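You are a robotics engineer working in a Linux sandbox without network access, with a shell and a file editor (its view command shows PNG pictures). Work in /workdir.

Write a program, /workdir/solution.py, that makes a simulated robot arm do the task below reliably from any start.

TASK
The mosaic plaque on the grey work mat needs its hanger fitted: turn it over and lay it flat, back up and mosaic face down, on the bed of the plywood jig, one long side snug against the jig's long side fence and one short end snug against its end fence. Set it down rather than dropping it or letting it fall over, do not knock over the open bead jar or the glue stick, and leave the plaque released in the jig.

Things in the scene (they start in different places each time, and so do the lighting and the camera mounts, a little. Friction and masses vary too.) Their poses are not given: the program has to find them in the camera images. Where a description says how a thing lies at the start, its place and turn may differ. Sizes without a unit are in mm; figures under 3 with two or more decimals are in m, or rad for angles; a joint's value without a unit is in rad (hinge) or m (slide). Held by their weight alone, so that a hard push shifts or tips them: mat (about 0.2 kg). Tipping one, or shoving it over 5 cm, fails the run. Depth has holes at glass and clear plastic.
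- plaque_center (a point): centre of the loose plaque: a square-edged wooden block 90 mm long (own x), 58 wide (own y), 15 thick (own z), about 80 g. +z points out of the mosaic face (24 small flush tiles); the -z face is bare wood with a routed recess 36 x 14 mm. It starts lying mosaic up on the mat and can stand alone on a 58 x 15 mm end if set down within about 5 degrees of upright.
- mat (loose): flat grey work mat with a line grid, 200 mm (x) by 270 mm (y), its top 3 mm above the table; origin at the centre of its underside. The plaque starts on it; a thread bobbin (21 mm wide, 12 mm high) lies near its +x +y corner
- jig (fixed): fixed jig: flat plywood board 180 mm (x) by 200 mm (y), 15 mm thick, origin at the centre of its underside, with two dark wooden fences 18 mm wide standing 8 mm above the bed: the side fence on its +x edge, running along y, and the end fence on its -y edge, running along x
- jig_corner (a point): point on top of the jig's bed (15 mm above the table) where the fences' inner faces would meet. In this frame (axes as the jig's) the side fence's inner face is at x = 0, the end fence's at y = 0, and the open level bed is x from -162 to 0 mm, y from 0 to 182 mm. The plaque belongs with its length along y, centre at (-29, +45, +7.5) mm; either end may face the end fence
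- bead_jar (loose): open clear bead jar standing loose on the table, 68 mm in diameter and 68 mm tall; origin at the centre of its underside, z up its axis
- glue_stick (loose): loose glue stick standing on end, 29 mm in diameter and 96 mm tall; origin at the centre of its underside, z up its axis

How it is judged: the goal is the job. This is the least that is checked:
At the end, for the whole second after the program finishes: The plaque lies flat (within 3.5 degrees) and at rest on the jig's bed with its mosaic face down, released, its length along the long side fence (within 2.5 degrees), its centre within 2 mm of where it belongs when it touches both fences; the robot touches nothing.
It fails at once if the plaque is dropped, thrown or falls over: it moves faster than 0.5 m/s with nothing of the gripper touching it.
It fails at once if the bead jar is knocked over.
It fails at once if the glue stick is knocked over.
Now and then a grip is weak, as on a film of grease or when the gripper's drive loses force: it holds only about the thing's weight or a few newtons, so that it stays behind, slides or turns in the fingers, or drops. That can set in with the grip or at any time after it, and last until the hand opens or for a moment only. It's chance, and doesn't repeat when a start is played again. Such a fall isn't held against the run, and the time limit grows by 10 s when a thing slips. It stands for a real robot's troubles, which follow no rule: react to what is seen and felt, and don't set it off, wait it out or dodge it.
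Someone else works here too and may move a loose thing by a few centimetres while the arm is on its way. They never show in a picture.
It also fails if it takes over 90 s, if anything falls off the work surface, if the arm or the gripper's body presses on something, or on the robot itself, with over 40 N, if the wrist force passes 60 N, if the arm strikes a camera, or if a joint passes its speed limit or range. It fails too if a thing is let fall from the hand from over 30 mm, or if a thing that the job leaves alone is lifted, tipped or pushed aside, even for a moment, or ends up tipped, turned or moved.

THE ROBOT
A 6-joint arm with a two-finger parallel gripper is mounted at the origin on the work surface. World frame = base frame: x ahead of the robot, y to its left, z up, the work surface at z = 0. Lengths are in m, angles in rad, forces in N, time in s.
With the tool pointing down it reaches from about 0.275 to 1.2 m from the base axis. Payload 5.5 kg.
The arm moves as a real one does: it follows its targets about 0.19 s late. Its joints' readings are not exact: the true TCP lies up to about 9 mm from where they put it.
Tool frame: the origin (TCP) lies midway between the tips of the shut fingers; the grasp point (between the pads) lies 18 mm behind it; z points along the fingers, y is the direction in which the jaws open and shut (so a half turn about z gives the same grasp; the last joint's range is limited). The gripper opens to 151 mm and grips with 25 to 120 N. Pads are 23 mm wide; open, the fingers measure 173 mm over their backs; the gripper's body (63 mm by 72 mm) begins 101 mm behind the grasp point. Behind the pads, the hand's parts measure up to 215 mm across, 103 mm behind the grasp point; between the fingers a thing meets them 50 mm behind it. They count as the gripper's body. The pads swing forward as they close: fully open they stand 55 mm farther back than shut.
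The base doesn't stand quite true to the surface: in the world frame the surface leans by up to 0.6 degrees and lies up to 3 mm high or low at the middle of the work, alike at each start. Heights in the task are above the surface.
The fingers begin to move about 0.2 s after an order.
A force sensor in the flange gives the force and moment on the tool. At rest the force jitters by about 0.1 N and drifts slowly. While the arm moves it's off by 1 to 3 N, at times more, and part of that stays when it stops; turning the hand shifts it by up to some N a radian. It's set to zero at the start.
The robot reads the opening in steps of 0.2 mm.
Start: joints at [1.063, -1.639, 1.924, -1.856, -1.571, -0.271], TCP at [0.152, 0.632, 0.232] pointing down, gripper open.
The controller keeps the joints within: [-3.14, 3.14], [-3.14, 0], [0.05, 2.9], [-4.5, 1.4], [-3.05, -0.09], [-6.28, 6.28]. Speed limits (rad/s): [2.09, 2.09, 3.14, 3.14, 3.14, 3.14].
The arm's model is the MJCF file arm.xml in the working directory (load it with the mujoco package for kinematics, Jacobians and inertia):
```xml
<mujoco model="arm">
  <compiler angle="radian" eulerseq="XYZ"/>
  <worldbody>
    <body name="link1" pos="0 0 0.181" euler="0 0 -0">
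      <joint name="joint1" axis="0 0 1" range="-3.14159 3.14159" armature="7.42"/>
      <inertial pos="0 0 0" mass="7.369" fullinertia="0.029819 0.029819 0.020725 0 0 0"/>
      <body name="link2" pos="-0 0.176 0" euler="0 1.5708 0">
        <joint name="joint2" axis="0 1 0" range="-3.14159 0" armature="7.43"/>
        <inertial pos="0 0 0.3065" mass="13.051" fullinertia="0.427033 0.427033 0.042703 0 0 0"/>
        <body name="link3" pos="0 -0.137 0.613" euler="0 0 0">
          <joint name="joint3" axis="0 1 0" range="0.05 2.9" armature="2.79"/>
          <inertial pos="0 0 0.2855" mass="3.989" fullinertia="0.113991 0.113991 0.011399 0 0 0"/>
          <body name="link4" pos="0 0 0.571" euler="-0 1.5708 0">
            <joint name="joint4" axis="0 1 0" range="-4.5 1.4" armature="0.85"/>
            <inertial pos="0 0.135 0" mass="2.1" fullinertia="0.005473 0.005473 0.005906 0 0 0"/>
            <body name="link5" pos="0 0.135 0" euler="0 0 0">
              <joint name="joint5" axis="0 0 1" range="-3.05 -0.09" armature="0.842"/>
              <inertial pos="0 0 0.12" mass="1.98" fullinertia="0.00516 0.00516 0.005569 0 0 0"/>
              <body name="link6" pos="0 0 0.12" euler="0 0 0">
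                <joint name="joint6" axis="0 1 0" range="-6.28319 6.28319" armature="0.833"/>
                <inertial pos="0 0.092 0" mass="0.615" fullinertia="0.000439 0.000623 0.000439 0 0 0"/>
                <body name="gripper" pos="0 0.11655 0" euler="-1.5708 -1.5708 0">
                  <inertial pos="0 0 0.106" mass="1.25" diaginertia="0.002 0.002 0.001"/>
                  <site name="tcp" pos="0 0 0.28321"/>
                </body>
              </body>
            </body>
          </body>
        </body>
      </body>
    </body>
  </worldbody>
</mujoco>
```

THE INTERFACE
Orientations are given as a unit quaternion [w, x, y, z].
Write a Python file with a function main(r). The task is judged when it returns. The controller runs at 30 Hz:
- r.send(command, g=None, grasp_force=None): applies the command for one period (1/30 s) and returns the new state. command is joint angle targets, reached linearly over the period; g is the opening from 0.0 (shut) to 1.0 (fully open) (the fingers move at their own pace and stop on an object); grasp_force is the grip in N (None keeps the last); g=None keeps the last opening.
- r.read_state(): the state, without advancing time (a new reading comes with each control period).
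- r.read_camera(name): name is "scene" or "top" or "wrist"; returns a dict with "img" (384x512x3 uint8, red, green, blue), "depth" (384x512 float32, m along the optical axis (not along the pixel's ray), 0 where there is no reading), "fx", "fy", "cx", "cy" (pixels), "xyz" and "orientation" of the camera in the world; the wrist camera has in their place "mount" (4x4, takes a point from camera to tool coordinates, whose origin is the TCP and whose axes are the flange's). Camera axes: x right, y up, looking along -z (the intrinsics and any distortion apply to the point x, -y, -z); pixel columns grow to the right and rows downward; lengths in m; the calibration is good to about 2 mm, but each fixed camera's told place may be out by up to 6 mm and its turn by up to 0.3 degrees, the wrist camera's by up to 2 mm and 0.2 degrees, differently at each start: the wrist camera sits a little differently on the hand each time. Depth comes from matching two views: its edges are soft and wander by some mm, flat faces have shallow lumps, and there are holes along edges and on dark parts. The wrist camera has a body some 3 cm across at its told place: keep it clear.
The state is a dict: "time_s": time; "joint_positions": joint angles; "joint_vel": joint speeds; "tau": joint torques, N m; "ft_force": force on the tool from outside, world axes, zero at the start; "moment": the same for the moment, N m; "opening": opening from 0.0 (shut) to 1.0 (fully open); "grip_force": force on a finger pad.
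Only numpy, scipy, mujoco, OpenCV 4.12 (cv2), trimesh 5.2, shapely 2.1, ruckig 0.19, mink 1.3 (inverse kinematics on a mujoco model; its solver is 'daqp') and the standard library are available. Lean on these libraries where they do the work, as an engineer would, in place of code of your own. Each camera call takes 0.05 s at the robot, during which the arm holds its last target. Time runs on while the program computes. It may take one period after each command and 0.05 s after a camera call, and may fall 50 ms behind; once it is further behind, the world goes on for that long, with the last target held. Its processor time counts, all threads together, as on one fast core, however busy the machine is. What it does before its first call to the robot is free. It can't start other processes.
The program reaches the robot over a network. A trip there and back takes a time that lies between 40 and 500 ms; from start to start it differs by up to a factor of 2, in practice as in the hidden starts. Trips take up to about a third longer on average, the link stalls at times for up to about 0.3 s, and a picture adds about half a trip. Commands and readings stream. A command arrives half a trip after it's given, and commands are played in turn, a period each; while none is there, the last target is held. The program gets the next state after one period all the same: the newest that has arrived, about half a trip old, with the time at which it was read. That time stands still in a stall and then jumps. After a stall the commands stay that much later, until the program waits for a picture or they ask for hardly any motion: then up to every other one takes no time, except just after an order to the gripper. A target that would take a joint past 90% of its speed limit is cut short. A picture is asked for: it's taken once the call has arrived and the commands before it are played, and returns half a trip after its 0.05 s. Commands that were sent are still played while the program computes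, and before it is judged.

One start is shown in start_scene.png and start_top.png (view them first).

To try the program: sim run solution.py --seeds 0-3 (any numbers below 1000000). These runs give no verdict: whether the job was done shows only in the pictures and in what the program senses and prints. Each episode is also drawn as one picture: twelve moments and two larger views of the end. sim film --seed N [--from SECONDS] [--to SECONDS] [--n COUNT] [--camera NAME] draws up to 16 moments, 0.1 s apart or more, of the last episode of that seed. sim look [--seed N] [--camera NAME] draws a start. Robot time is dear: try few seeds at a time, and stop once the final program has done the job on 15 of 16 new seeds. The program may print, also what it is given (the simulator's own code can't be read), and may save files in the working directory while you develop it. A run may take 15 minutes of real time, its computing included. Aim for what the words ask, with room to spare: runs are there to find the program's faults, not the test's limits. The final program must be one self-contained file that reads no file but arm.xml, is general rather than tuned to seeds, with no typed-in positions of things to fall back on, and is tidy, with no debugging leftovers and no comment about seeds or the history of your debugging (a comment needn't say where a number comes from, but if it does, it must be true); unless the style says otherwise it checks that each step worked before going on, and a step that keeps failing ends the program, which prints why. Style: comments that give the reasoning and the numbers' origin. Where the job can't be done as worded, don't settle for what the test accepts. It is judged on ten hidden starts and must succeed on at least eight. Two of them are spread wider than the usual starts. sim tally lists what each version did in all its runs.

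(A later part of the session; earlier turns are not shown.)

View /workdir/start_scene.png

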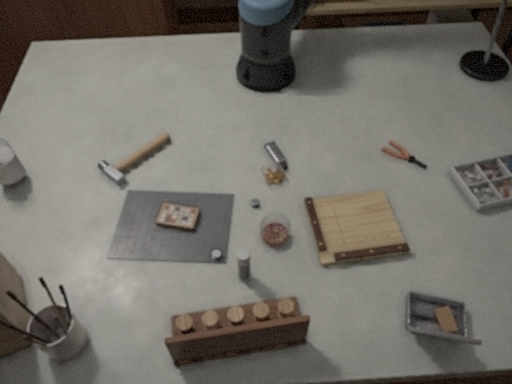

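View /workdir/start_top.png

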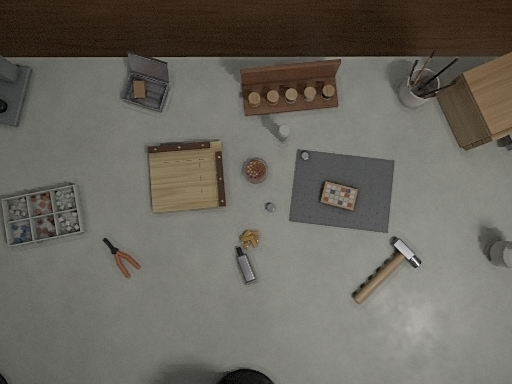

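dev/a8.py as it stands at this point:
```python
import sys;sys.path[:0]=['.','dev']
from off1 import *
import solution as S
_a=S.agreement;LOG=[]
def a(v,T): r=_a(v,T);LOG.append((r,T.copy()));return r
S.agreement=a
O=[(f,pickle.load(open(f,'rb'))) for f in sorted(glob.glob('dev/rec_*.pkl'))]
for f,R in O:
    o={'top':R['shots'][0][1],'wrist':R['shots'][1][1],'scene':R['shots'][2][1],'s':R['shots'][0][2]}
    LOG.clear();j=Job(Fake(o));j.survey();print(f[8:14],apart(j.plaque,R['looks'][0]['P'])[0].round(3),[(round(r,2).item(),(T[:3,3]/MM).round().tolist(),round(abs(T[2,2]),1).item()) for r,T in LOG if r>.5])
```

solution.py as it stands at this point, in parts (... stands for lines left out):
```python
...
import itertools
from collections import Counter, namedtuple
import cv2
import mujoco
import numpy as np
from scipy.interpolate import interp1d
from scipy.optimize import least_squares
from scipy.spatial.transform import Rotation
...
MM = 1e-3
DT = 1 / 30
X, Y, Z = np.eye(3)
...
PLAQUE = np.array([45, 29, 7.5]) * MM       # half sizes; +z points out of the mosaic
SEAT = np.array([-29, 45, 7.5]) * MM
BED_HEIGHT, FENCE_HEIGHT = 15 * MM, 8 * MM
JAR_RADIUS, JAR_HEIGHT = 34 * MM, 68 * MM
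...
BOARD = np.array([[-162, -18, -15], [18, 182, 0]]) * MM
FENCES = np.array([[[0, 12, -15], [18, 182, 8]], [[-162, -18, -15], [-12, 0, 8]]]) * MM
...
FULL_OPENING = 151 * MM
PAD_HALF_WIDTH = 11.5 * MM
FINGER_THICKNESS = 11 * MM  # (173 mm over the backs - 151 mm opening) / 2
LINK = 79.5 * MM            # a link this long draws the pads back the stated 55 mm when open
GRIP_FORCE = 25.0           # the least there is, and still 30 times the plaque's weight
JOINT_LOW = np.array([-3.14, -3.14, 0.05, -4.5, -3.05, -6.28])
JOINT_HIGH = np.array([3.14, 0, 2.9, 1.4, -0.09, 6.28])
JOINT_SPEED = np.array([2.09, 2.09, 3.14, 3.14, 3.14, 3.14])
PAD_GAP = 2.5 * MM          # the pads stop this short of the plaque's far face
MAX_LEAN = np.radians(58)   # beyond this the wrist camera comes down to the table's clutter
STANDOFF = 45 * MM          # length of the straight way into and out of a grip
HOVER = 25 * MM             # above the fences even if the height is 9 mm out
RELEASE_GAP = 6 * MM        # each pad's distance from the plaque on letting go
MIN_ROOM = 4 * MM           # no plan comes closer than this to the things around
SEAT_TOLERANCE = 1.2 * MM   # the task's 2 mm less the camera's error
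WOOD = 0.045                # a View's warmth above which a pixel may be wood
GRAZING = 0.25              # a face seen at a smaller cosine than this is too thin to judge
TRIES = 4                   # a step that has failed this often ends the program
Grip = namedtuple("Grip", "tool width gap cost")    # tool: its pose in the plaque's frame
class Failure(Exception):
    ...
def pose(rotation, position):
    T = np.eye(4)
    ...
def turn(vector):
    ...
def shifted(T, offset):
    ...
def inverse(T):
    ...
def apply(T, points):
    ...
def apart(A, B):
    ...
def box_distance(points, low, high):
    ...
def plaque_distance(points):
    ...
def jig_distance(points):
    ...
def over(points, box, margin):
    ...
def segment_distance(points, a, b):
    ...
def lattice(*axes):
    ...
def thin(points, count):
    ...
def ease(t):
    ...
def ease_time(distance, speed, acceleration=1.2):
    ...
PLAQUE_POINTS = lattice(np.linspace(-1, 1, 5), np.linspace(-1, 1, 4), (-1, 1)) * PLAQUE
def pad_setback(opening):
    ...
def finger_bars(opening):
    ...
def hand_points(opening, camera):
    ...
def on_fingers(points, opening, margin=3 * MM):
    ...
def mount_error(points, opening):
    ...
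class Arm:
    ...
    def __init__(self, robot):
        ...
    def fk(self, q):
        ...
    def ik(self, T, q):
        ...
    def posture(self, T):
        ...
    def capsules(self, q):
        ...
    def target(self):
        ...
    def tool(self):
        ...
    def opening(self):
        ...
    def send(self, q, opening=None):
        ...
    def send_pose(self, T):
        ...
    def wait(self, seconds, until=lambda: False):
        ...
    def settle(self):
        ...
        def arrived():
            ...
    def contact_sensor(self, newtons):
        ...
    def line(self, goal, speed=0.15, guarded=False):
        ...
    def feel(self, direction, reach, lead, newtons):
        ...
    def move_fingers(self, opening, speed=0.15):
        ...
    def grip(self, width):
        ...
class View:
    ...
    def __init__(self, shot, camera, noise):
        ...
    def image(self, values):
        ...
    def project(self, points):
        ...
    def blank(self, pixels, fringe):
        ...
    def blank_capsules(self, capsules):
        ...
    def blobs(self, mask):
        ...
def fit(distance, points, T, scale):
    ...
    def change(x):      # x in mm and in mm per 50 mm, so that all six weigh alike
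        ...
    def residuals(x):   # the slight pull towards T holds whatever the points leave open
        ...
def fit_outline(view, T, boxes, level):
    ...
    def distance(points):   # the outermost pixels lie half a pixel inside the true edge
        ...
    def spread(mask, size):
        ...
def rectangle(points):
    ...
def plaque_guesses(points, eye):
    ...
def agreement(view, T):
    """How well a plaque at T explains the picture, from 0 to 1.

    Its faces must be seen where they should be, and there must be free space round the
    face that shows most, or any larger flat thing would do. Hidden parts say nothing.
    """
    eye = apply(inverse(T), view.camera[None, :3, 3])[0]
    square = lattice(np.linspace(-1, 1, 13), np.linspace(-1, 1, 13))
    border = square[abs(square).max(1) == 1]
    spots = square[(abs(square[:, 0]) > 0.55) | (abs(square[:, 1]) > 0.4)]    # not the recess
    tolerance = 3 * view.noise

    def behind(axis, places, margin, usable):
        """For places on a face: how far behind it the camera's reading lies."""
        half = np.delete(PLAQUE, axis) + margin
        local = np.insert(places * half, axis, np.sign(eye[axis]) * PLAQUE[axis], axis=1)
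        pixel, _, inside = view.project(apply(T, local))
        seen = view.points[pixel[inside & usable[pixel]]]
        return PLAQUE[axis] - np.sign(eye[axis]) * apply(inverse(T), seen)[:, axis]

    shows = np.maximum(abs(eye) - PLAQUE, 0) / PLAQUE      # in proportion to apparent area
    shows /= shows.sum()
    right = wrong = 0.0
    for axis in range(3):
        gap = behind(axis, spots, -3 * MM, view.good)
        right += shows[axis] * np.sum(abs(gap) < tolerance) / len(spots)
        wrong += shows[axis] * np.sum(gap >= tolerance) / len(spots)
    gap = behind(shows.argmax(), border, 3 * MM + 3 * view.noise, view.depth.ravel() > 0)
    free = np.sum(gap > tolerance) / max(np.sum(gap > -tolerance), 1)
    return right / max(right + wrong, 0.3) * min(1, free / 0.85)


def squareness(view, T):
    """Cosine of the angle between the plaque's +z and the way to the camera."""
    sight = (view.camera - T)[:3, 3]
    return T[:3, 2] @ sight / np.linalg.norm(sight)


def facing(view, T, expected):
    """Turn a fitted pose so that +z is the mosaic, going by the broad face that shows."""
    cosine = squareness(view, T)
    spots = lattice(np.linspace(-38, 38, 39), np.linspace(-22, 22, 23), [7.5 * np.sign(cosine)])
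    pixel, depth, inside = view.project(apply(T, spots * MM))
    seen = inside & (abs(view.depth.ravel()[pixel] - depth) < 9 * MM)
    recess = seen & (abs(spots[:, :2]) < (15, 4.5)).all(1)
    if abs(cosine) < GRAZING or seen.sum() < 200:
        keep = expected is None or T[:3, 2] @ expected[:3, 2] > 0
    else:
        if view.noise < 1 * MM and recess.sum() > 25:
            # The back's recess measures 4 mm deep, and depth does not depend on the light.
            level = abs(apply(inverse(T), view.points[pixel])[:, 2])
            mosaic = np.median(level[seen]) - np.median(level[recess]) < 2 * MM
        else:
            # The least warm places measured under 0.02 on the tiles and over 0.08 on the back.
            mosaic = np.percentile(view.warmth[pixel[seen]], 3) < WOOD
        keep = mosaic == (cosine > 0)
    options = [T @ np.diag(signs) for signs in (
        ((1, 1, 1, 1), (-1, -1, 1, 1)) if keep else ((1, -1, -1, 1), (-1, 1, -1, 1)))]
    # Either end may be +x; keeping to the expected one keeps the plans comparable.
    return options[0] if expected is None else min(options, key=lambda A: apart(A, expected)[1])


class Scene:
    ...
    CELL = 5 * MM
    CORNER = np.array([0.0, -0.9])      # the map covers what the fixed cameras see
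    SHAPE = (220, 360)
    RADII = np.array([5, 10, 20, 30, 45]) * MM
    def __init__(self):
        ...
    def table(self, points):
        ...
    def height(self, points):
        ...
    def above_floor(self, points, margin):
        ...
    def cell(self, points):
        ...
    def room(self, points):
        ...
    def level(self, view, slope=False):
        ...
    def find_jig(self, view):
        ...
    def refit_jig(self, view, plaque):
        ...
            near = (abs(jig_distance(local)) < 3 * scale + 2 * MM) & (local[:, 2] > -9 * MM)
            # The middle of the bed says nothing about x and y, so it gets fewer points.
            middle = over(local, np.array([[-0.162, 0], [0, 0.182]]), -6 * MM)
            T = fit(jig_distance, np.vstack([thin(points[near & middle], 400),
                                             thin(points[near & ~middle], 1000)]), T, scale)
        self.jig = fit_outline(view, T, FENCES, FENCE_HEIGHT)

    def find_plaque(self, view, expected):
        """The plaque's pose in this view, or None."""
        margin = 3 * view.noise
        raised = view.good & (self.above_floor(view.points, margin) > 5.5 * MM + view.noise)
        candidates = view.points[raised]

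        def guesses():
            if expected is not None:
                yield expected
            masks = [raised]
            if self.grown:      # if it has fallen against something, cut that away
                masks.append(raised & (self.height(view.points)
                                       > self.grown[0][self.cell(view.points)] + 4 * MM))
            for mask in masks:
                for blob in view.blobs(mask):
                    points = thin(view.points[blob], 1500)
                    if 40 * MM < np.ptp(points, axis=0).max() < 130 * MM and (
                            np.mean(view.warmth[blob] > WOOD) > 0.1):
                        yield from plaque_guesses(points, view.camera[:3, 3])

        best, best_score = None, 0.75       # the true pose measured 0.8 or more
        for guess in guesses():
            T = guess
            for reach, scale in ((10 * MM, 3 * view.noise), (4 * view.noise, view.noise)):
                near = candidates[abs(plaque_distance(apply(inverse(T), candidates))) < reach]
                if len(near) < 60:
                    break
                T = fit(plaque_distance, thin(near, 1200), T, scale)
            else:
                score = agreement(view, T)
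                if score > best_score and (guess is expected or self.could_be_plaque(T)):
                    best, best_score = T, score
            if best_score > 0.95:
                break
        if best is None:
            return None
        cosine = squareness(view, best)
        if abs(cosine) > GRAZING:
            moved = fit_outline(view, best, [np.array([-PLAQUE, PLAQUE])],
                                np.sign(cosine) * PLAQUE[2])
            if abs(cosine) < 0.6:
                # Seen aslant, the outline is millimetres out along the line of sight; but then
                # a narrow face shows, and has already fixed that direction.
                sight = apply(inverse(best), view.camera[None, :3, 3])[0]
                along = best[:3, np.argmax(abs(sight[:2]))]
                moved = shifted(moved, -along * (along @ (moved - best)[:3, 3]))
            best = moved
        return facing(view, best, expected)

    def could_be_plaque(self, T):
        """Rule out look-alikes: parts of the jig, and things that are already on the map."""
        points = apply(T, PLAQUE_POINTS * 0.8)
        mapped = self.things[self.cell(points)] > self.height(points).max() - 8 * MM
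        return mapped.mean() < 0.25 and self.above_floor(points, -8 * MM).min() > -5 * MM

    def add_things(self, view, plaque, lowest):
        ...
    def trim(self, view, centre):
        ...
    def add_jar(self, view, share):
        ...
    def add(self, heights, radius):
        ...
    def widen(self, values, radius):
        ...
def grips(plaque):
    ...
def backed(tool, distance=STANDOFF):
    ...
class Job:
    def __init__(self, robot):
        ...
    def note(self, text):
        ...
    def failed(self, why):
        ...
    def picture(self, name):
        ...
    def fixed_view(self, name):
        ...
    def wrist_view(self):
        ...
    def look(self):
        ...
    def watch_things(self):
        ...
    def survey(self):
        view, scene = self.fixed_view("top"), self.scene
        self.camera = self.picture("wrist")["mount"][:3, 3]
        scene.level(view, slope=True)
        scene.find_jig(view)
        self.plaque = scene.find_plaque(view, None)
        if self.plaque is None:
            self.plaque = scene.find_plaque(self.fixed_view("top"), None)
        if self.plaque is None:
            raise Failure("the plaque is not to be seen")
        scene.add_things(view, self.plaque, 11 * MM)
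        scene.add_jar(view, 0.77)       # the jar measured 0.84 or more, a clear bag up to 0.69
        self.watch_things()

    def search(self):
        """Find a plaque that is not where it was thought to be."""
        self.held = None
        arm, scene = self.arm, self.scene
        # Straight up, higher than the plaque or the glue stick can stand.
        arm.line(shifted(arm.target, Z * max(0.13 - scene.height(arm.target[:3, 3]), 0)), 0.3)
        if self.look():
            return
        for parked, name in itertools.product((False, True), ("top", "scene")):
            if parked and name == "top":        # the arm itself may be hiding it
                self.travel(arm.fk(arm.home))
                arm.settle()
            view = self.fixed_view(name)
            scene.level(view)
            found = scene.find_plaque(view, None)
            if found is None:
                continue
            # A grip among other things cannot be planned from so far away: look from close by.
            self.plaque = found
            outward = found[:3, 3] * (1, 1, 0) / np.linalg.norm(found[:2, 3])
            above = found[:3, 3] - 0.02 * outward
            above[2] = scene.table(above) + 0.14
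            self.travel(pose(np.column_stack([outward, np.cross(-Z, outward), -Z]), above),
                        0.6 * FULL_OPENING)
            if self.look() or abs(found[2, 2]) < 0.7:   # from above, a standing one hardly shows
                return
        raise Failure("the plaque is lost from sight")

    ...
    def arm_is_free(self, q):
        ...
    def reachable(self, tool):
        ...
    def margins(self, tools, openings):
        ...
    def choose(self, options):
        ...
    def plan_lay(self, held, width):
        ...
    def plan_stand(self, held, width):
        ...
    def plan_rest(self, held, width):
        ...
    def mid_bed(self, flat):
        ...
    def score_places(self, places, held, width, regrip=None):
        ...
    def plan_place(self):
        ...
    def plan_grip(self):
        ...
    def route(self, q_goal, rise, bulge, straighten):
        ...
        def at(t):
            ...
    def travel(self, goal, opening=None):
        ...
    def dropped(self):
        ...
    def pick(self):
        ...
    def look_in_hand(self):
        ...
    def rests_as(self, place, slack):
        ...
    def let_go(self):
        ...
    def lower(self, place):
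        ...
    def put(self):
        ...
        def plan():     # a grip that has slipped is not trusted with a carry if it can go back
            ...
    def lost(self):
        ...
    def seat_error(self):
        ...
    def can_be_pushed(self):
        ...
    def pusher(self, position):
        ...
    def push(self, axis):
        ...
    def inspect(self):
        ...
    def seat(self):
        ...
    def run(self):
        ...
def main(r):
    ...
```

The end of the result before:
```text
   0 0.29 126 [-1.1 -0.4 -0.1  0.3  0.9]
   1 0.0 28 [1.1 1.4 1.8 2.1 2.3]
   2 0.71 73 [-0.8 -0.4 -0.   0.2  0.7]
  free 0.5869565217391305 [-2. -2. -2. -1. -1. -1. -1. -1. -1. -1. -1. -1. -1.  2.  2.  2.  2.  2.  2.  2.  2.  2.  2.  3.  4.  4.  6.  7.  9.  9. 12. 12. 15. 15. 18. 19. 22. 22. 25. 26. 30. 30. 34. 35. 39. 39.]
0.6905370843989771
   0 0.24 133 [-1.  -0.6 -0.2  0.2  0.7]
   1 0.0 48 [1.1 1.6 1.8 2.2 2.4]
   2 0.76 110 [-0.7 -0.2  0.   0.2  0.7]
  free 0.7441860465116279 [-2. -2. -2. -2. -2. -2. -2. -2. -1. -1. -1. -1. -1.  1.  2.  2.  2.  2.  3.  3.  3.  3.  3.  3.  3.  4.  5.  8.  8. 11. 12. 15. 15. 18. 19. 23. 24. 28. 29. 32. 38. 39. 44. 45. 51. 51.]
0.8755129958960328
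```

```bash
cd /workdir; python - <<'E'
s=open('solution.py').read()
def rep(a,b):
    global s
    assert s.count(a)==1,(s.count(a),a);s=s.replace(a,b)
def between(a,b,new):
    global s
    i=s.index(a);j=s.index(b,i);s=s[:i]+new+s[j:]
between("    def behind(axis, places","def squareness(",'''    lowest = apply(T, PLAQUE_POINTS)[:, 2].min()

    def readings(axis, places, margin):
        """What is seen at places on a face, in the plaque's frame, and how far behind it."""
        half = np.delete(PLAQUE, axis) + margin
        local = np.insert(places * half, axis, np.sign(eye[axis]) * PLAQUE[axis], axis=1)
        world = apply(T, local)
        pixel, _, inside = view.project(world[world[:, 2] > lowest])    # not into the floor
        seen = apply(inverse(T), view.points[pixel[inside & (view.depth.ravel()[pixel] > 0)]])
        return seen, PLAQUE[axis] - np.sign(eye[axis]) * seen[:, axis]

    shows = np.maximum(abs(eye) - PLAQUE, 0) / PLAQUE      # in proportion to apparent area
    shows /= shows.sum()
    right = wrong = 0.0
    for axis in range(3):
        _, behind = readings(axis, spots, -3 * MM)
        right += shows[axis] * np.sum(abs(behind) < tolerance) / len(spots)
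        wrong += shows[axis] * np.sum(behind >= tolerance) / len(spots)
    seen, behind = readings(shows.argmax(), border, 3 * MM + tolerance)
    blocked = np.sum((abs(behind) < tolerance) & (plaque_distance(seen) > 2 * MM))  # not by itself
    free = 1 - blocked / max(np.sum(behind > -tolerance), 1)
    return right / max(right + wrong, 0.4) * min(1, free / 0.85)


''')
rep("    tolerance = 3 * view.noise\n\n    lowest","    tolerance = 3 * view.noise\n    lowest")
rep("""    pixel, depth, inside = view.project(apply(T, spots * MM))
    seen = inside & (abs(view.depth.ravel()[pixel] - depth) < 9 * MM)
    recess = seen & (abs(spots[:, :2]) < (15, 4.5)).all(1)
""","""    pixel, _, inside = view.project(apply(T, spots * MM))
    local = apply(inverse(T), view.points[pixel])
    level = local[:, 2] * np.sign(cosine)
    seen = inside & (abs(level - PLAQUE[2]) < 5 * MM + view.noise)
    recess = seen & (abs(local[:, :2]) < (15 * MM, 4.5 * MM)).all(1)
""")
rep("""            level = abs(apply(inverse(T), view.points[pixel])[:, 2])
""","")
rep("""        self.plaque = scene.find_plaque(view, None)
        if self.plaque is None:
            self.plaque = scene.find_plaque(self.fixed_view("top"), None)
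        if self.plaque is None:
""","""        # It starts lying flat, so nothing tall can be it, however like it in shape.
        self.plaque = (scene.find_plaque(view, None, highest=30 * MM))
        if self.plaque is None:
            self.plaque = scene.find_plaque(self.fixed_view("top"), None, highest=30 * MM)
        if self.plaque is None:
""".replace("(scene.find_plaque(view, None, highest=30 * MM))","scene.find_plaque(view, None, highest=30 * MM)"))
rep("def find_plaque(self, view, expected):","def find_plaque(self, view, expected, highest=np.inf):")
rep("self.could_be_plaque(T)):","self.could_be_plaque(T, highest)):")
rep("def could_be_plaque(self, T):","def could_be_plaque(self, T, highest):")
rep("""        mapped = self.things[self.cell(points)] > self.height(points).max() - 8 * MM
        return mapped.mean() < 0.25 and self.above_floor(points, -8 * MM).min() > -5 * MM
""","""        top = self.height(points).max()
        mapped = np.mean(self.things[self.cell(points)] > max(top - 8 * MM, 0))
        sunk = self.above_floor(points, -8 * MM).min() < -5 * MM
        return top < highest and mapped < 0.25 and not sunk
""")
rep("""            if self.look() or abs(found[2, 2]) < 0.7:   # from above, a standing one hardly shows
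""","""            if self.look() or abs(found[2, 2]) < 0.7:   # from above, a standing one hardly shows
""")
open('solution.py','w').write(s)
E
awk 'length>100' solution.py; export OMP_NUM_THREADS=1; python dev/reg.py; python dev/a8.py
```

```text
top [87.6 87.7 87.9 89.4 89.4]
288 looks; ag [97.2 97.4 97.5 97.6 97.7 97.8 97.8 98. ]
spread [2.9 3.2 0.2] 0.09844209285881354
458264 15.0 0.99 True True [ 0.1 -1.3  0. ] 1.8 -1.0 [0. 1.] [-63.6  95.2  45.7]
458264 17.0 0.99 True True [ 0.1 -0.  -0. ] 0.1 -1.0 [0. 1.] [-64.1  94.6  45.4]
464121 25.7 0.13 False False [-3.  -0.   1.6] 1.6 1.0 None [-65.1  95.8  65.2]
464121 27.2 0.08 False False [ 1.7 -3.  -1.7] 0.7 1.0 None [-68.8  93.3  68.9]
466557 4.8 1.00 True True [ 0. -0.  0.] 0.0 1.0 [0. 1.] [-136.3 -318.6   -6.7]
466557 6.8 0.99 True True [ 0. -0.  0.] 0.0 1.0 [0. 1.] [-136.3 -318.5   -6.6]
466557 9.6 0.99 True True [-0.  0. -0.] 0.0 1.0 [0. 1.] [-136.6 -318.8   18.3]
466557 13.0 0.99 True True [ 0. -0. -0.] 0.0 1.0 [0. 1.] [-112.4   94.9   68.6]
466557 17.6 1.00 True True [-0.  -0.   0.1] 0.1 1.0 [0. 1.] [-105.3   94.7   44.9]
466557 21.0 1.00 True True [-3.8  0.   0. ] 0.0 1.0 [0.2 1. ] [-104.6   94.8   45.5]
466557 23.1 1.00 True True [-1.6  0.  -0. ] 0.0 1.0 [0. 1.] [-104.8   94.2   45.5]
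466557 26.0 0.99 True True [ 0.6 -0.  -0. ] 0.0 1.0 [0. 1.] [-104.    94.8   69.9]
466557 28.2 1.00 True True [ 0.6 -0.   0. ] 0.0 1.0 [0.2 1. ] [-53.3  50.5  31.8]
466557 33.0 1.00 True True [-1.7  1.5 -0. ] 0.1 1.0 [0. 1.] [-53.5  50.9   7.6]
466557 36.0 1.00 True True [-0. -0.  0.] 0.0 1.0 [0. 1.] [-52.4  52.    7.5]
466557 41.4 1.00 True True [ 0. -0. -0.] 0.1 1.0 [0. 1.] [-28.7  51.5   7.5]
466557 47.0 1.00 True True [-0. -0. -0.] 0.0 1.0 [0. 1.] [-28.7  44.3   7.5]
474880 4.6 1.00 True True [-0.1 -1.9  0. ] 0.4 1.0 [0. 1.] [ -78.8 -445.1   -7.9]
474880 14.8 1.00 True True [ 0.2  0.4 -0. ] 2.4 1.0 [0. 1.] [-64.7  96.9  45.2]
474880 18.9 0.98 True True [0.2 2.4 0. ] 0.2 1.0 [0. 1.] [-63.4  94.   45.5]
474880 21.1 1.00 True True [0.6 2.  0. ] 0.8 1.0 [0. 1.] [-64.2  93.7  45.4]
474880 26.2 0.99 True True [ 0.5 -1.9  0. ] 0.3 1.0 [0.6 1. ] [-51.2  52.1  32. ]
474880 29.4 1.00 True True [ 0.2 -0.9  0.1] 1.8 1.0 [0. 1.] [-50.2  53.    7.4]
476865 28.3 0.14 False False [-3.  -0.   1.6] 1.6 1.0 None [-62.9  97.4  64. ]
491473 12.2 0.00 False False [ 3.4 -1.7  0.9] 1.2 1.0 None [-196.2 -302.1   21.3]
fixed 98 none 68 wrong []
454136 0.008 [(0.63, [862.0, -493.0, 54.0], 0.1), (0.59, [866.0, -476.0, 41.0], 0.0), (0.94, [552.0, -263.0, 9.0], 1.0)]
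457231 0.018 [(0.63, [853.0, 279.0, 13.0], 1.0), (0.92, [538.0, 239.0, 11.0], 1.0)]
458264 0.008 [(0.82, [897.0, 257.0, 51.0], 0.4), (0.59, [862.0, -489.0, 51.0], 0.1), (0.99, [612.0, -209.0, 11.0], 1.0)]
464121 0.012 [(0.94, [609.0, 217.0, 11.0], 1.0)]
464614 0.014 [(0.63, [867.0, -484.0, 48.0], 0.1), (0.96, [592.0, -234.0, 12.0], 1.0)]
466557 0.006 [(0.68, [865.0, -490.0, 52.0], 0.2), (0.97, [528.0, -119.0, 13.0], 1.0)]
467245 0.012 [(0.91, [473.0, -282.0, 3.0], 1.0), (0.76, [345.0, 383.0, -39.0], 0.3)]
467565 0.007 [(0.73, [873.0, -483.0, 53.0], 0.1), (0.93, [602.0, 154.0, 15.0], 1.0)]
468126 0.009 [(0.65, [864.0, -500.0, 49.0], 0.0), (0.59, [854.0, 281.0, 6.0], 1.0), (0.94, [576.0, 222.0, 8.0], 1.0)]
468624 0.01 [(0.53, [871.0, -488.0, 63.0], 0.0), (0.54, [857.0, -499.0, 58.0], 0.0), (0.9, [610.0, -175.0, 16.0], 1.0), (0.59, [317.0, 362.0, -5.0], 0.9)]
474880 0.008 [(0.94, [616.0, -195.0, 13.0], 1.0)]
476865 0.016 [(0.66, [872.0, -478.0, 46.0], 0.1), (0.93, [535.0, 144.0, 5.0], 1.0)]
477864 0.008 [(0.91, [500.0, 220.0, 9.0], 1.0)]
481647 0.004 [(0.83, [902.0, 255.0, 56.0], 0.4), (0.59, [870.0, -487.0, 65.0], 0.0), (0.64, [855.0, -501.0, 63.0], 0.0), (0.9, [573.0, -257.0, 16.0], 1.0), (0.65, [369.0, 292.0, -28.0], 0.4)]
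487436 0.01 [(0.62, [858.0, -497.0, 51.0], 0.0), (0.51, [842.0, -508.0, 50.0], 0.0), (0.96, [454.0, -157.0, 9.0], 1.0)]
488402 0.014 [(0.56, [867.0, -482.0, 68.0], 0.0), (0.6, [851.0, -492.0, 64.0], 0.0), (0.93, [487.0, 65.0, 18.0], 1.0), (0.7, [382.0, 284.0, -25.0], 0.4), (0.65, [333.0, -174.0, -23.0], 0.3)]
489211 0.005 [(0.56, [852.0, 265.0, 15.0], 1.0), (0.62, [866.0, -490.0, 61.0], 0.0), (0.64, [850.0, -502.0, 55.0], 0.0), (0.9, [472.0, -296.0, 13.0], 1.0)]
490810 0.012 [(0.93, [904.0, 268.0, 49.0], 0.4), (0.67, [866.0, -486.0, 37.0], 0.0), (0.97, [438.0, 247.0, 8.0], 1.0)]
491473 0.008 [(0.54, [855.0, -498.0, 72.0], 0.0), (0.76, [861.0, 271.0, 8.0], 0.9), (0.91, [480.0, -264.0, 15.0], 1.0), (0.56, [388.0, 273.0, -11.0], 0.3)]
493967 0.008 [(0.54, [857.0, -495.0, 48.0], 0.0), (0.51, [850.0, 278.0, 10.0], 1.0), (0.87, [522.0, -293.0, 11.0], 1.0)]
494394 0.01 [(0.74, [865.0, -488.0, 49.0], 0.1), (0.89, [614.0, 252.0, 11.0], 1.0)]
495309 0.018 [(0.85, [898.0, 269.0, 46.0], 0.4), (0.54, [867.0, -484.0, 53.0], 0.0), (0.95, [554.0, 181.0, 6.0], 1.0)]
```

```bash
cd /workdir; sed -i 's/# the true pose measured 0.8 or more/# the true pose measured 0.87 or more/' solution.py; sed -n 1,330p solution.py | grep -n -e '#' -e '"""' | cut -c1-130; python - <<'E'
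import ast,re
s=open('solution.py').read();t=ast.parse(s)
names=[n.name for n in ast.walk(t) if isinstance(n,ast.FunctionDef)]+re.findall(r'^([A-Z_]+) =',s,re.M)
print('unused',[n for n in names if len(re.findall(r'\b'+n+r'\b',s))<2])
E
OMP_NUM_THREADS=1 python dev/mock.py wide 60; sim run solution.py --seeds 3000-3007 | grep -v -e drawn -e printed
```

```text
1:"""Turn the mosaic plaque over and seat it in the corner of the jig.
14:"""
25:cv2.setNumThreads(1)        # processor time counts for all threads together
31:# Sizes from the task. The jig's frame is jig_corner: bed at z = 0, fences at x > 0 and y < 0.
32:PLAQUE = np.array([45, 29, 7.5]) * MM       # half sizes; +z points out of the mosaic
36:# Boxes as (low corner, high corner). The wrist camera shows that the fences stop short of
37:# the corner.
41:# The hand.
44:FINGER_THICKNESS = 11 * MM  # (173 mm over the backs - 151 mm opening) / 2
45:LINK = 79.5 * MM            # a link this long draws the pads back the stated 55 mm when open
46:GRIP_FORCE = 25.0           # the least there is, and still 30 times the plaque's weight
51:PAD_GAP = 2.5 * MM          # the pads stop this short of the plaque's far face
52:MAX_LEAN = np.radians(58)   # beyond this the wrist camera comes down to the table's clutter
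53:STANDOFF = 45 * MM          # length of the straight way into and out of a grip
54:HOVER = 25 * MM             # above the fences even if the height is 9 mm out
55:RELEASE_GAP = 6 * MM        # each pad's distance from the plaque on letting go
56:MIN_ROOM = 4 * MM           # no plan comes closer than this to the things around
57:SEAT_TOLERANCE = 1.2 * MM   # the task's 2 mm less the camera's error
58:WOOD = 0.045                # a View's warmth above which a pixel may be wood
59:GRAZING = 0.25              # a face seen at a smaller cosine than this is too thin to judge
60:TRIES = 4                   # a step that has failed this often ends the program
62:Grip = namedtuple("Grip", "tool width gap cost")    # tool: its pose in the plaque's frame
66:    """The job cannot be finished; the message says why."""
69:# ---------------------------------------------------------------------------- geometry
90:    """Transform points by one pose, or by each of a stack of poses."""
95:    """Distance and angle between two poses."""
101:    """Signed distance to an axis-aligned box."""
130:    """At most `count` of the points, evenly spread through the list."""
135:    """Minimum-jerk blend; it peaks at 1.875 in speed and 5.77 in acceleration."""
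147:# ---------------------------------------------------------------------------- the hand's shape
154:    """One finger as bars in the tool's y-z plane: (end, end, half thickness, half width in x).
157:    """
166:    """Points on the outside of the fingers, the body and the camera, in the tool frame."""
178:    """Which points, given in the tool frame, belong to the hand."""
188:    """How far the wrist camera sees the hand from where it is, in the tool's x and y.
191:    """
205:# ---------------------------------------------------------------------------- the arm
208:    """Kinematics, and the motions that need no knowledge of the scene."""
215:        self.q = np.array(self.state["joint_positions"])      # the last target
224:        """Newton's method from q; None if it finds nothing well inside the joints' ranges."""
240:        """Joints for T with the elbow up, as at the start, and the least turn of the hand."""
253:        """(end, end, radius) of base, upper arm, forearm, three wrist links and hand.
256:        """
296:        """Wait out the network and the arm's lag."""
303:        """A test for whether the load on the fingers has changed by that much from now.
307:        """
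313:        """Move straight. A guarded move that bumps into something backs off and says False."""
319:        # A guarded move goes on watching until the lagging arm has arrived.
unused []
60 60 42.9
seed 3000: ran (50.48 s, 2.84 s of it while the program computed)
  peaks (forces smoothed over 0.04 s; joint_speed as a share of its limit): {'wrist_N': 14.85, 'joint_speed': 0.69}
     17.0 s  set down
     33.7 s  set down
     49.0 s  off its seat by 0.5 and -0.7 mm, turned 0.2 and tilted 0.2 degrees
     49.0 s  done: the plaque lies face down against both fences
seed 3001: ran (57.69 s, 2.81 s of it while the program computed)
  peaks (forces smoothed over 0.04 s; joint_speed as a share of its limit): {'wrist_N': 14.22, 'joint_speed': 0.73}
     19.0 s  set down
     36.8 s  set down
     56.2 s  off its seat by 0.6 and -1.0 mm, turned 0.3 and tilted 0.0 degrees
     56.2 s  done: the plaque lies face down against both fences
seed 3002: ran (55.67 s, 3.29 s of it while the program computed)
  peaks (forces smoothed over 0.04 s; joint_speed as a share of its limit): {'wrist_N': 20.92, 'joint_speed': 0.72}
     19.0 s  set down
     36.7 s  set down
     54.2 s  off its seat by 0.0 and -0.4 mm, turned 0.5 and tilted 0.3 degrees
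     54.2 s  done: the plaque lies face down against both fences
seed 3003: ran (48.39 s, 2.75 s of it while the program computed)
  peaks (forces smoothed over 0.04 s; joint_speed as a share of its limit): {'wrist_N': 14.74, 'joint_speed': 0.63}
     16.0 s  set down
     31.9 s  set down
     46.8 s  off its seat by 0.0 and -0.8 mm, turned 0.2 and tilted 0.3 degrees
     46.8 s  done: the plaque lies face down against both fences
seed 3004: ran (62.8 s, 3.27 s of it while the program computed)
  peaks (forces smoothed over 0.04 s; joint_speed as a share of its limit): {'wrist_N': 18.31, 'joint_speed': 0.73}
      9.7 s  the plaque slipped out of the fingers
     30.1 s  set down
     46.6 s  set down
     61.3 s  off its seat by 0.2 and -0.4 mm, turned 0.1 and tilted 0.2 degrees
     61.3 s  done: the plaque lies face down against both fences
seed 3005: ran (48.66 s, 2.37 s of it while the program computed)
  peaks (forces smoothed over 0.04 s; joint_speed as a share of its limit): {'wrist_N': 15.11, 'joint_speed': 0.66}
     16.1 s  set down
     32.1 s  set down
     47.1 s  off its seat by 0.3 and -0.3 mm, turned -0.2 and tilted 0.2 degrees
     47.1 s  done: the plaque lies face down against both fences
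seed 3006: ran (51.01 s, 2.33 s of it while the program computed)
  peaks (forces smoothed over 0.04 s; joint_speed as a share of its limit): {'wrist_N': 13.74, 'joint_speed': 0.68}
     16.9 s  set down
     34.2 s  set down
     49.5 s  off its seat by 0.7 and -0.8 mm, turned -0.1 and tilted 0.2 degrees
     49.5 s  done: the plaque lies face down against both fences
seed 3007: ran (51.15 s, 2.54 s of it while the program computed)
  peaks (forces smoothed over 0.04 s; joint_speed as a share of its limit): {'wrist_N': 16.11, 'joint_speed': 0.7}
     18.9 s  set down
     34.7 s  set down
     49.6 s  off its seat by 0.9 and -0.7 mm, turned 0.3 and tilted 0.1 degrees
     49.6 s  done: the plaque lies face down against both fences
8 run
```

```bash
cd /workdir; sim run solution.py --seeds 3008-3015 | grep -v -e drawn -e printed; python - <<'E'
import cv2,glob,numpy as np
I=[cv2.imread(glob.glob(f'pics/film_*_{s}.png')[0]) for s in range(3000,3016)]
W=[im[675:1000,60:520] for im in I]
cv2.imwrite('m.png',np.vstack([np.hstack(W[i:i+4]) for i in range(0,16,4)]))
S=[cv2.resize(np.hstack([im[0:225,0:300],im[450:675,900:1200]]),None,fx=1.1,fy=1.1) for im in I]
S+=[S[0]*0]*2
cv2.imwrite('m2.png',np.vstack([np.hstack(S[i:i+3]) for i in range(0,18,3)]))
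E
sim tally | tail -20
```

View /workdir/m.png

View /workdir/m2.png

```text
seed 3008: ran (53.43 s, 2.88 s of it while the program computed)
  peaks (forces smoothed over 0.04 s; joint_speed as a share of its limit): {'wrist_N': 17.12, 'joint_speed': 0.7}
     17.8 s  set down
     35.2 s  set down
     51.9 s  off its seat by 0.4 and -0.6 mm, turned -0.4 and tilted 0.1 degrees
     51.9 s  done: the plaque lies face down against both fences
seed 3009: ran (53.53 s, 2.67 s of it while the program computed)
  peaks (forces smoothed over 0.04 s; joint_speed as a share of its limit): {'wrist_N': 18.24, 'joint_speed': 0.64}
     17.3 s  set down
     36.0 s  set down
     52.1 s  off its seat by 0.7 and -0.7 mm, turned 0.2 and tilted 0.3 degrees
     52.1 s  done: the plaque lies face down against both fences
seed 3010: ran (50.46 s, 2.42 s of it while the program computed)
  peaks (forces smoothed over 0.04 s; joint_speed as a share of its limit): {'wrist_N': 16.03, 'joint_speed': 0.7}
     17.2 s  set down
     34.1 s  set down
     48.9 s  off its seat by 0.5 and -0.2 mm, turned 0.1 and tilted 0.1 degrees
     48.9 s  done: the plaque lies face down against both fences
seed 3011: ran (49.03 s, 2.48 s of it while the program computed)
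  peaks (forces smoothed over 0.04 s; joint_speed as a share of its limit): {'wrist_N': 16.41, 'joint_speed': 0.72}
     17.0 s  set down
     32.6 s  set down
     47.5 s  off its seat by 0.4 and -0.5 mm, turned -0.0 and tilted 0.1 degrees
     47.5 s  done: the plaque lies face down against both fences
seed 3012: ran (50.61 s, 2.79 s of it while the program computed)
  peaks (forces smoothed over 0.04 s; joint_speed as a share of its limit): {'wrist_N': 16.27, 'joint_speed': 0.73}
     17.8 s  set down
     34.1 s  set down
     49.1 s  off its seat by 0.6 and -0.8 mm, turned 0.2 and tilted 0.1 degrees
     49.1 s  done: the plaque lies face down against both fences
seed 3013: ran (56.63 s, 3.05 s of it while the program computed)
  peaks (forces smoothed over 0.04 s; joint_speed as a share of its limit): {'wrist_N': 15.63, 'joint_speed': 0.7}
     15.8 s  set down
     25.4 s  the plaque slid in the fingers as it was lifted
     39.9 s  set down
     55.1 s  off its seat by -0.0 and -0.2 mm, turned 0.0 and tilted 0.2 degrees
     55.1 s  done: the plaque lies face down against both fences
seed 3014: ran (54.37 s, 2.62 s of it while the program computed)
  peaks (forces smoothed over 0.04 s; joint_speed as a share of its limit): {'wrist_N': 17.55, 'joint_speed': 0.73}
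     19.2 s  set down
     36.0 s  set down
     52.9 s  off its seat by 0.2 and -0.0 mm, turned -0.2 and tilted 0.1 degrees
     52.9 s  done: the plaque lies face down against both fences
seed 3015: ran (61.95 s, 3.74 s of it while the program computed)
  peaks (forces smoothed over 0.04 s; joint_speed as a share of its limit): {'wrist_N': 14.35, 'joint_speed': 0.67}
     15.7 s  set down
     24.6 s  the plaque slid in the fingers as it was lifted
     30.0 s  set down
     43.7 s  set down
     60.4 s  off its seat by 0.0 and -0.6 mm, turned -0.2 and tilted 0.1 degrees
     60.4 s  done: the plaque lies face down against both fences
8 run
versions 1-2: 2 runs
version 3, dev/p3.py: 12 runs, on seeds 1-12; peak wrist force 0 N, highest fall 0 mm, largest shift of a thing to be left alone 0 mm
version 4, dev/rec.py: 1 runs, on seeds 0; peak wrist force 16 N, highest fall 0 mm, largest shift of a thing to be left alone 0 mm
version 5, dev/rec.py: 4 runs, on seeds 1-4; peak wrist force 18 N, highest fall 0 mm, largest shift of a thing to be left alone 0 mm
version 6, dev/rec.py: 6 runs, on seeds 5-10; peak wrist force 19 N, highest fall 0 mm, largest shift of a thing to be left alone 0 mm
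version 7, dev/rec.py: 3 runs, on seeds 11-13; peak wrist force 15 N, highest fall 48 mm, largest shift of a thing to be left alone 1 mm
version 8, dev/rec.py: 3 runs, on seeds 14-16; peak wrist force 18 N, highest fall 0 mm, largest shift of a thing to be left alone 0 mm
version 9, dev/rec.py: 3 runs, on seeds 17-19; peak wrist force 17 N, highest fall 0 mm, largest shift of a thing to be left alone 0 mm
version 10, solution.py: 10 runs, on seeds 1000-1009; peak wrist force 35 N, highest fall 0 mm, largest shift of a thing to be left alone 0 mm
version 11, dev/rec.py: 1 runs, on seeds 1005; peak wrist force 20 N, highest fall 0 mm, largest shift of a thing to be left alone 0 mm
version 12, solution.py: 17 runs, on seeds 1005,2000-2015; peak wrist force 20 N, highest fall 0 mm, largest shift of a thing to be left alone 0 mm
version 13, dev/rec.py: 1 runs, on seeds 2012; peak wrist force 14 N, highest fall 0 mm, largest shift of a thing to be left alone 0 mm
version 14, solution.py as it stands: 16 runs, on seeds 3000-3015; peak wrist force 21 N, highest fall 0 mm, largest shift of a thing to be left alone 0 mm
```

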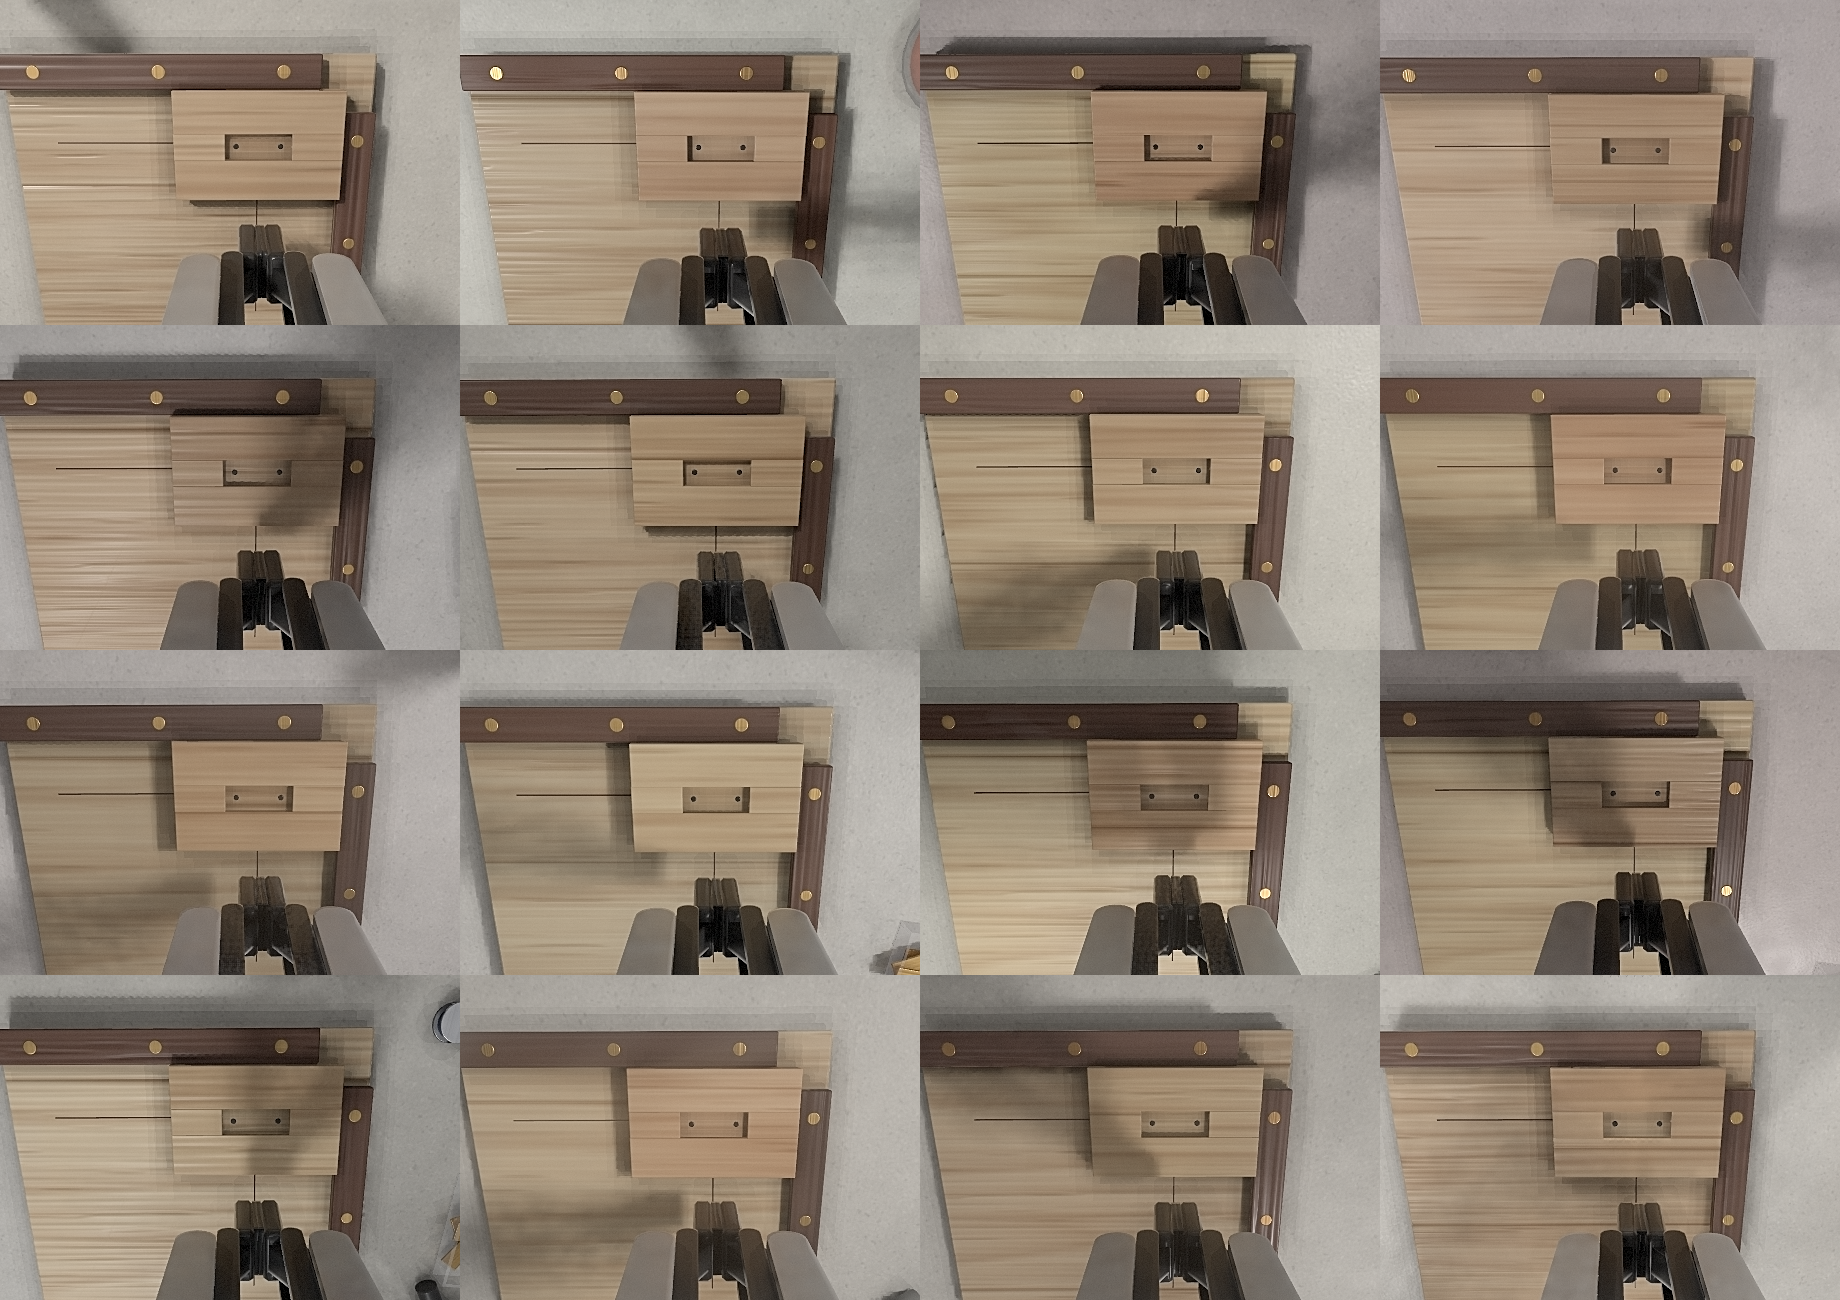

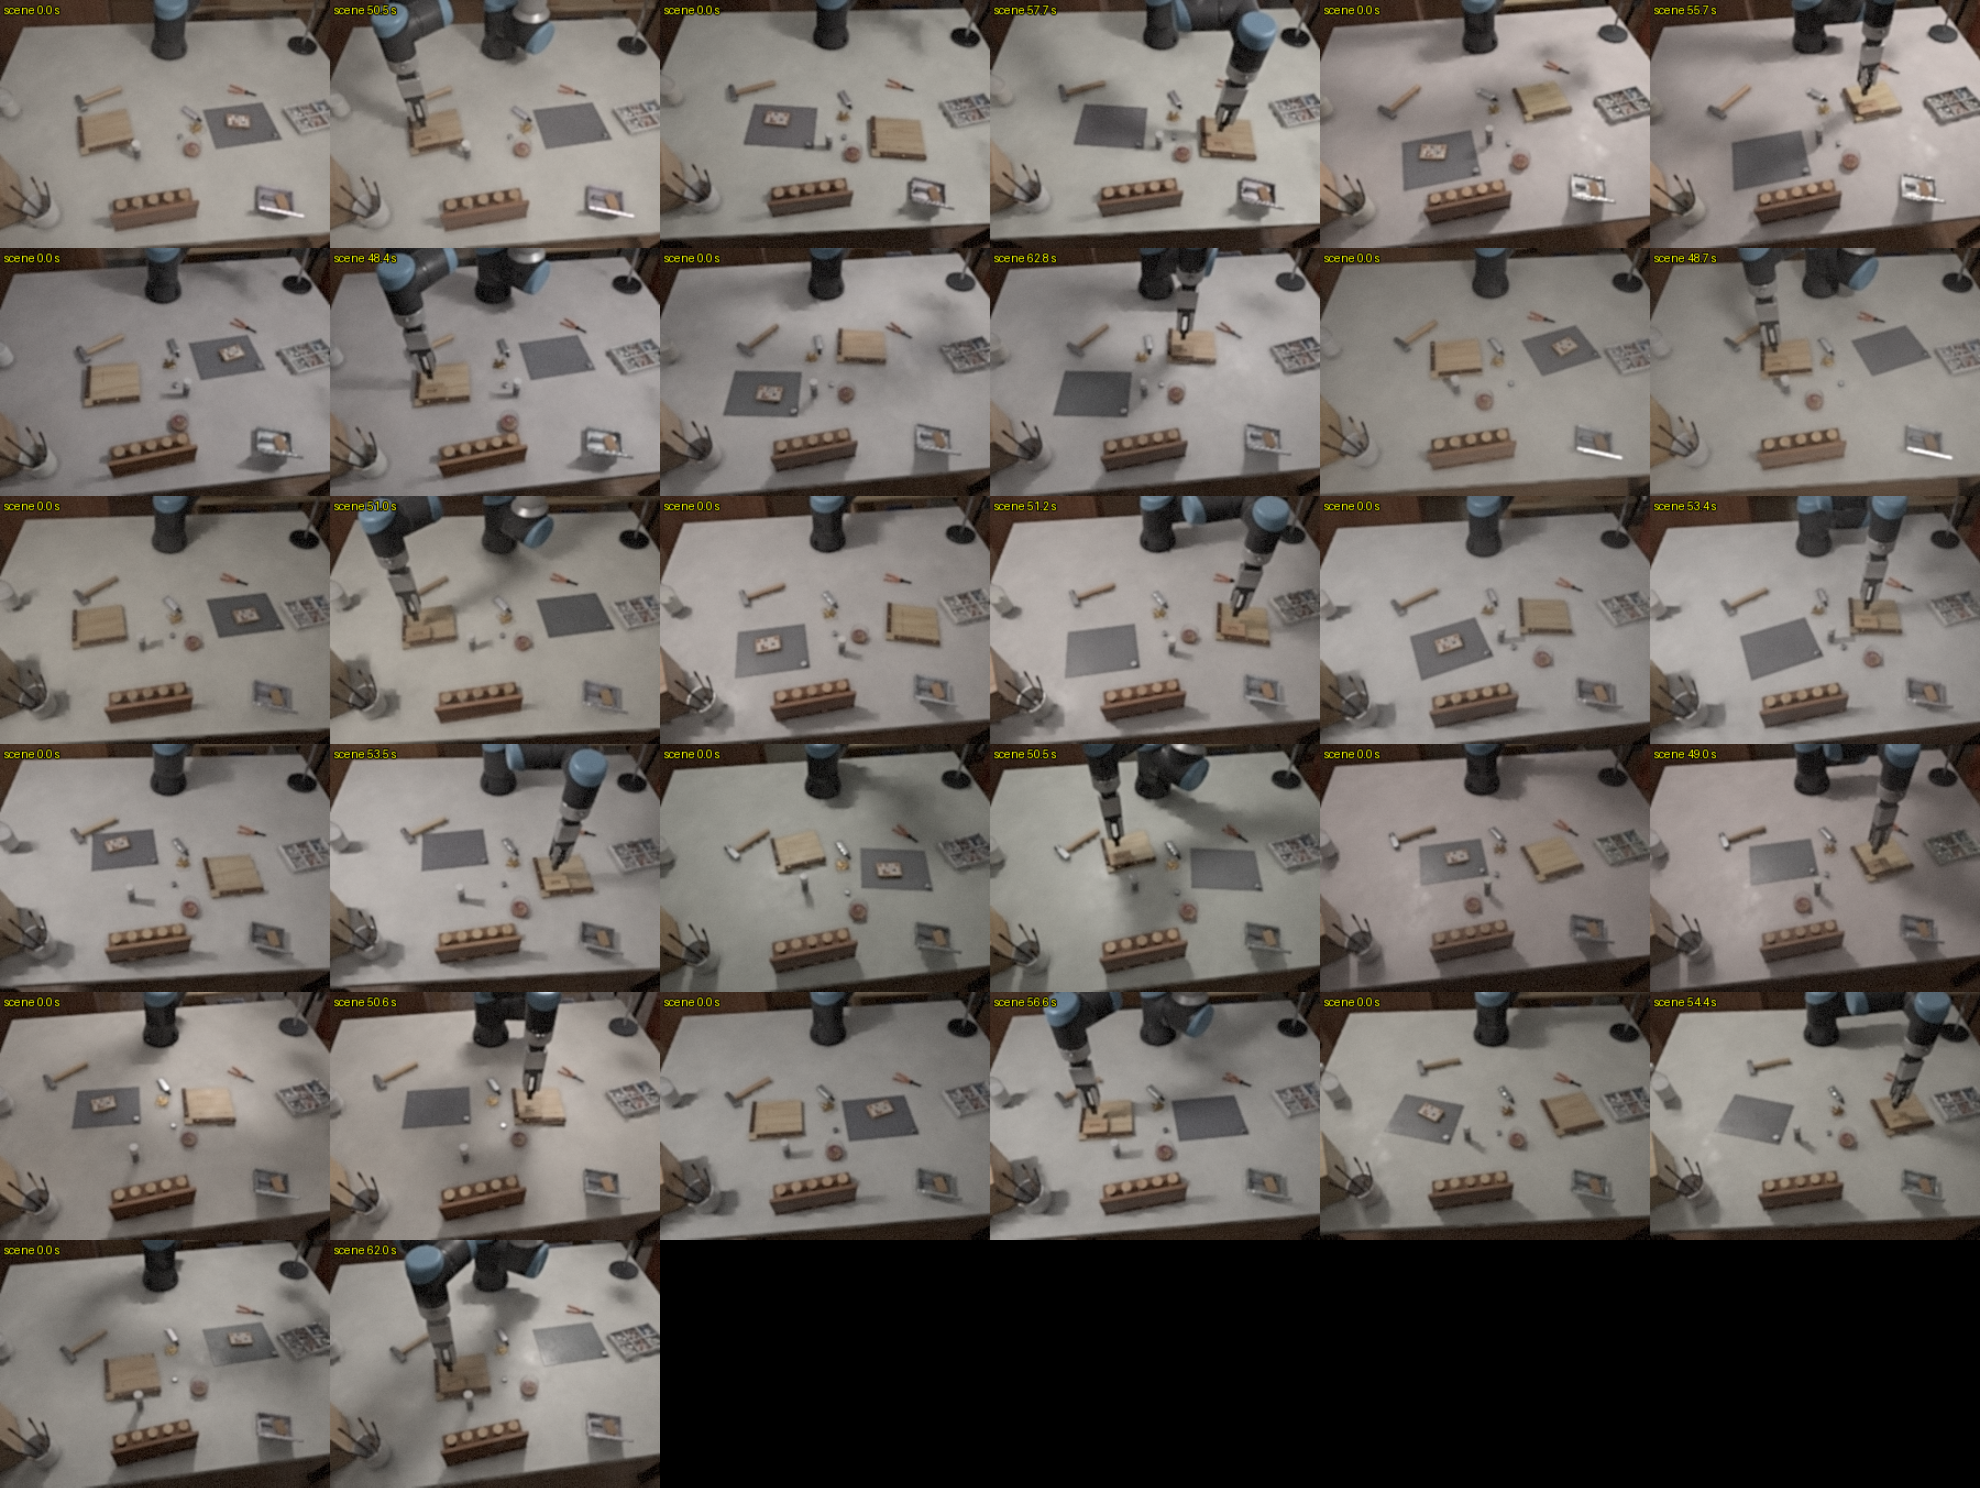

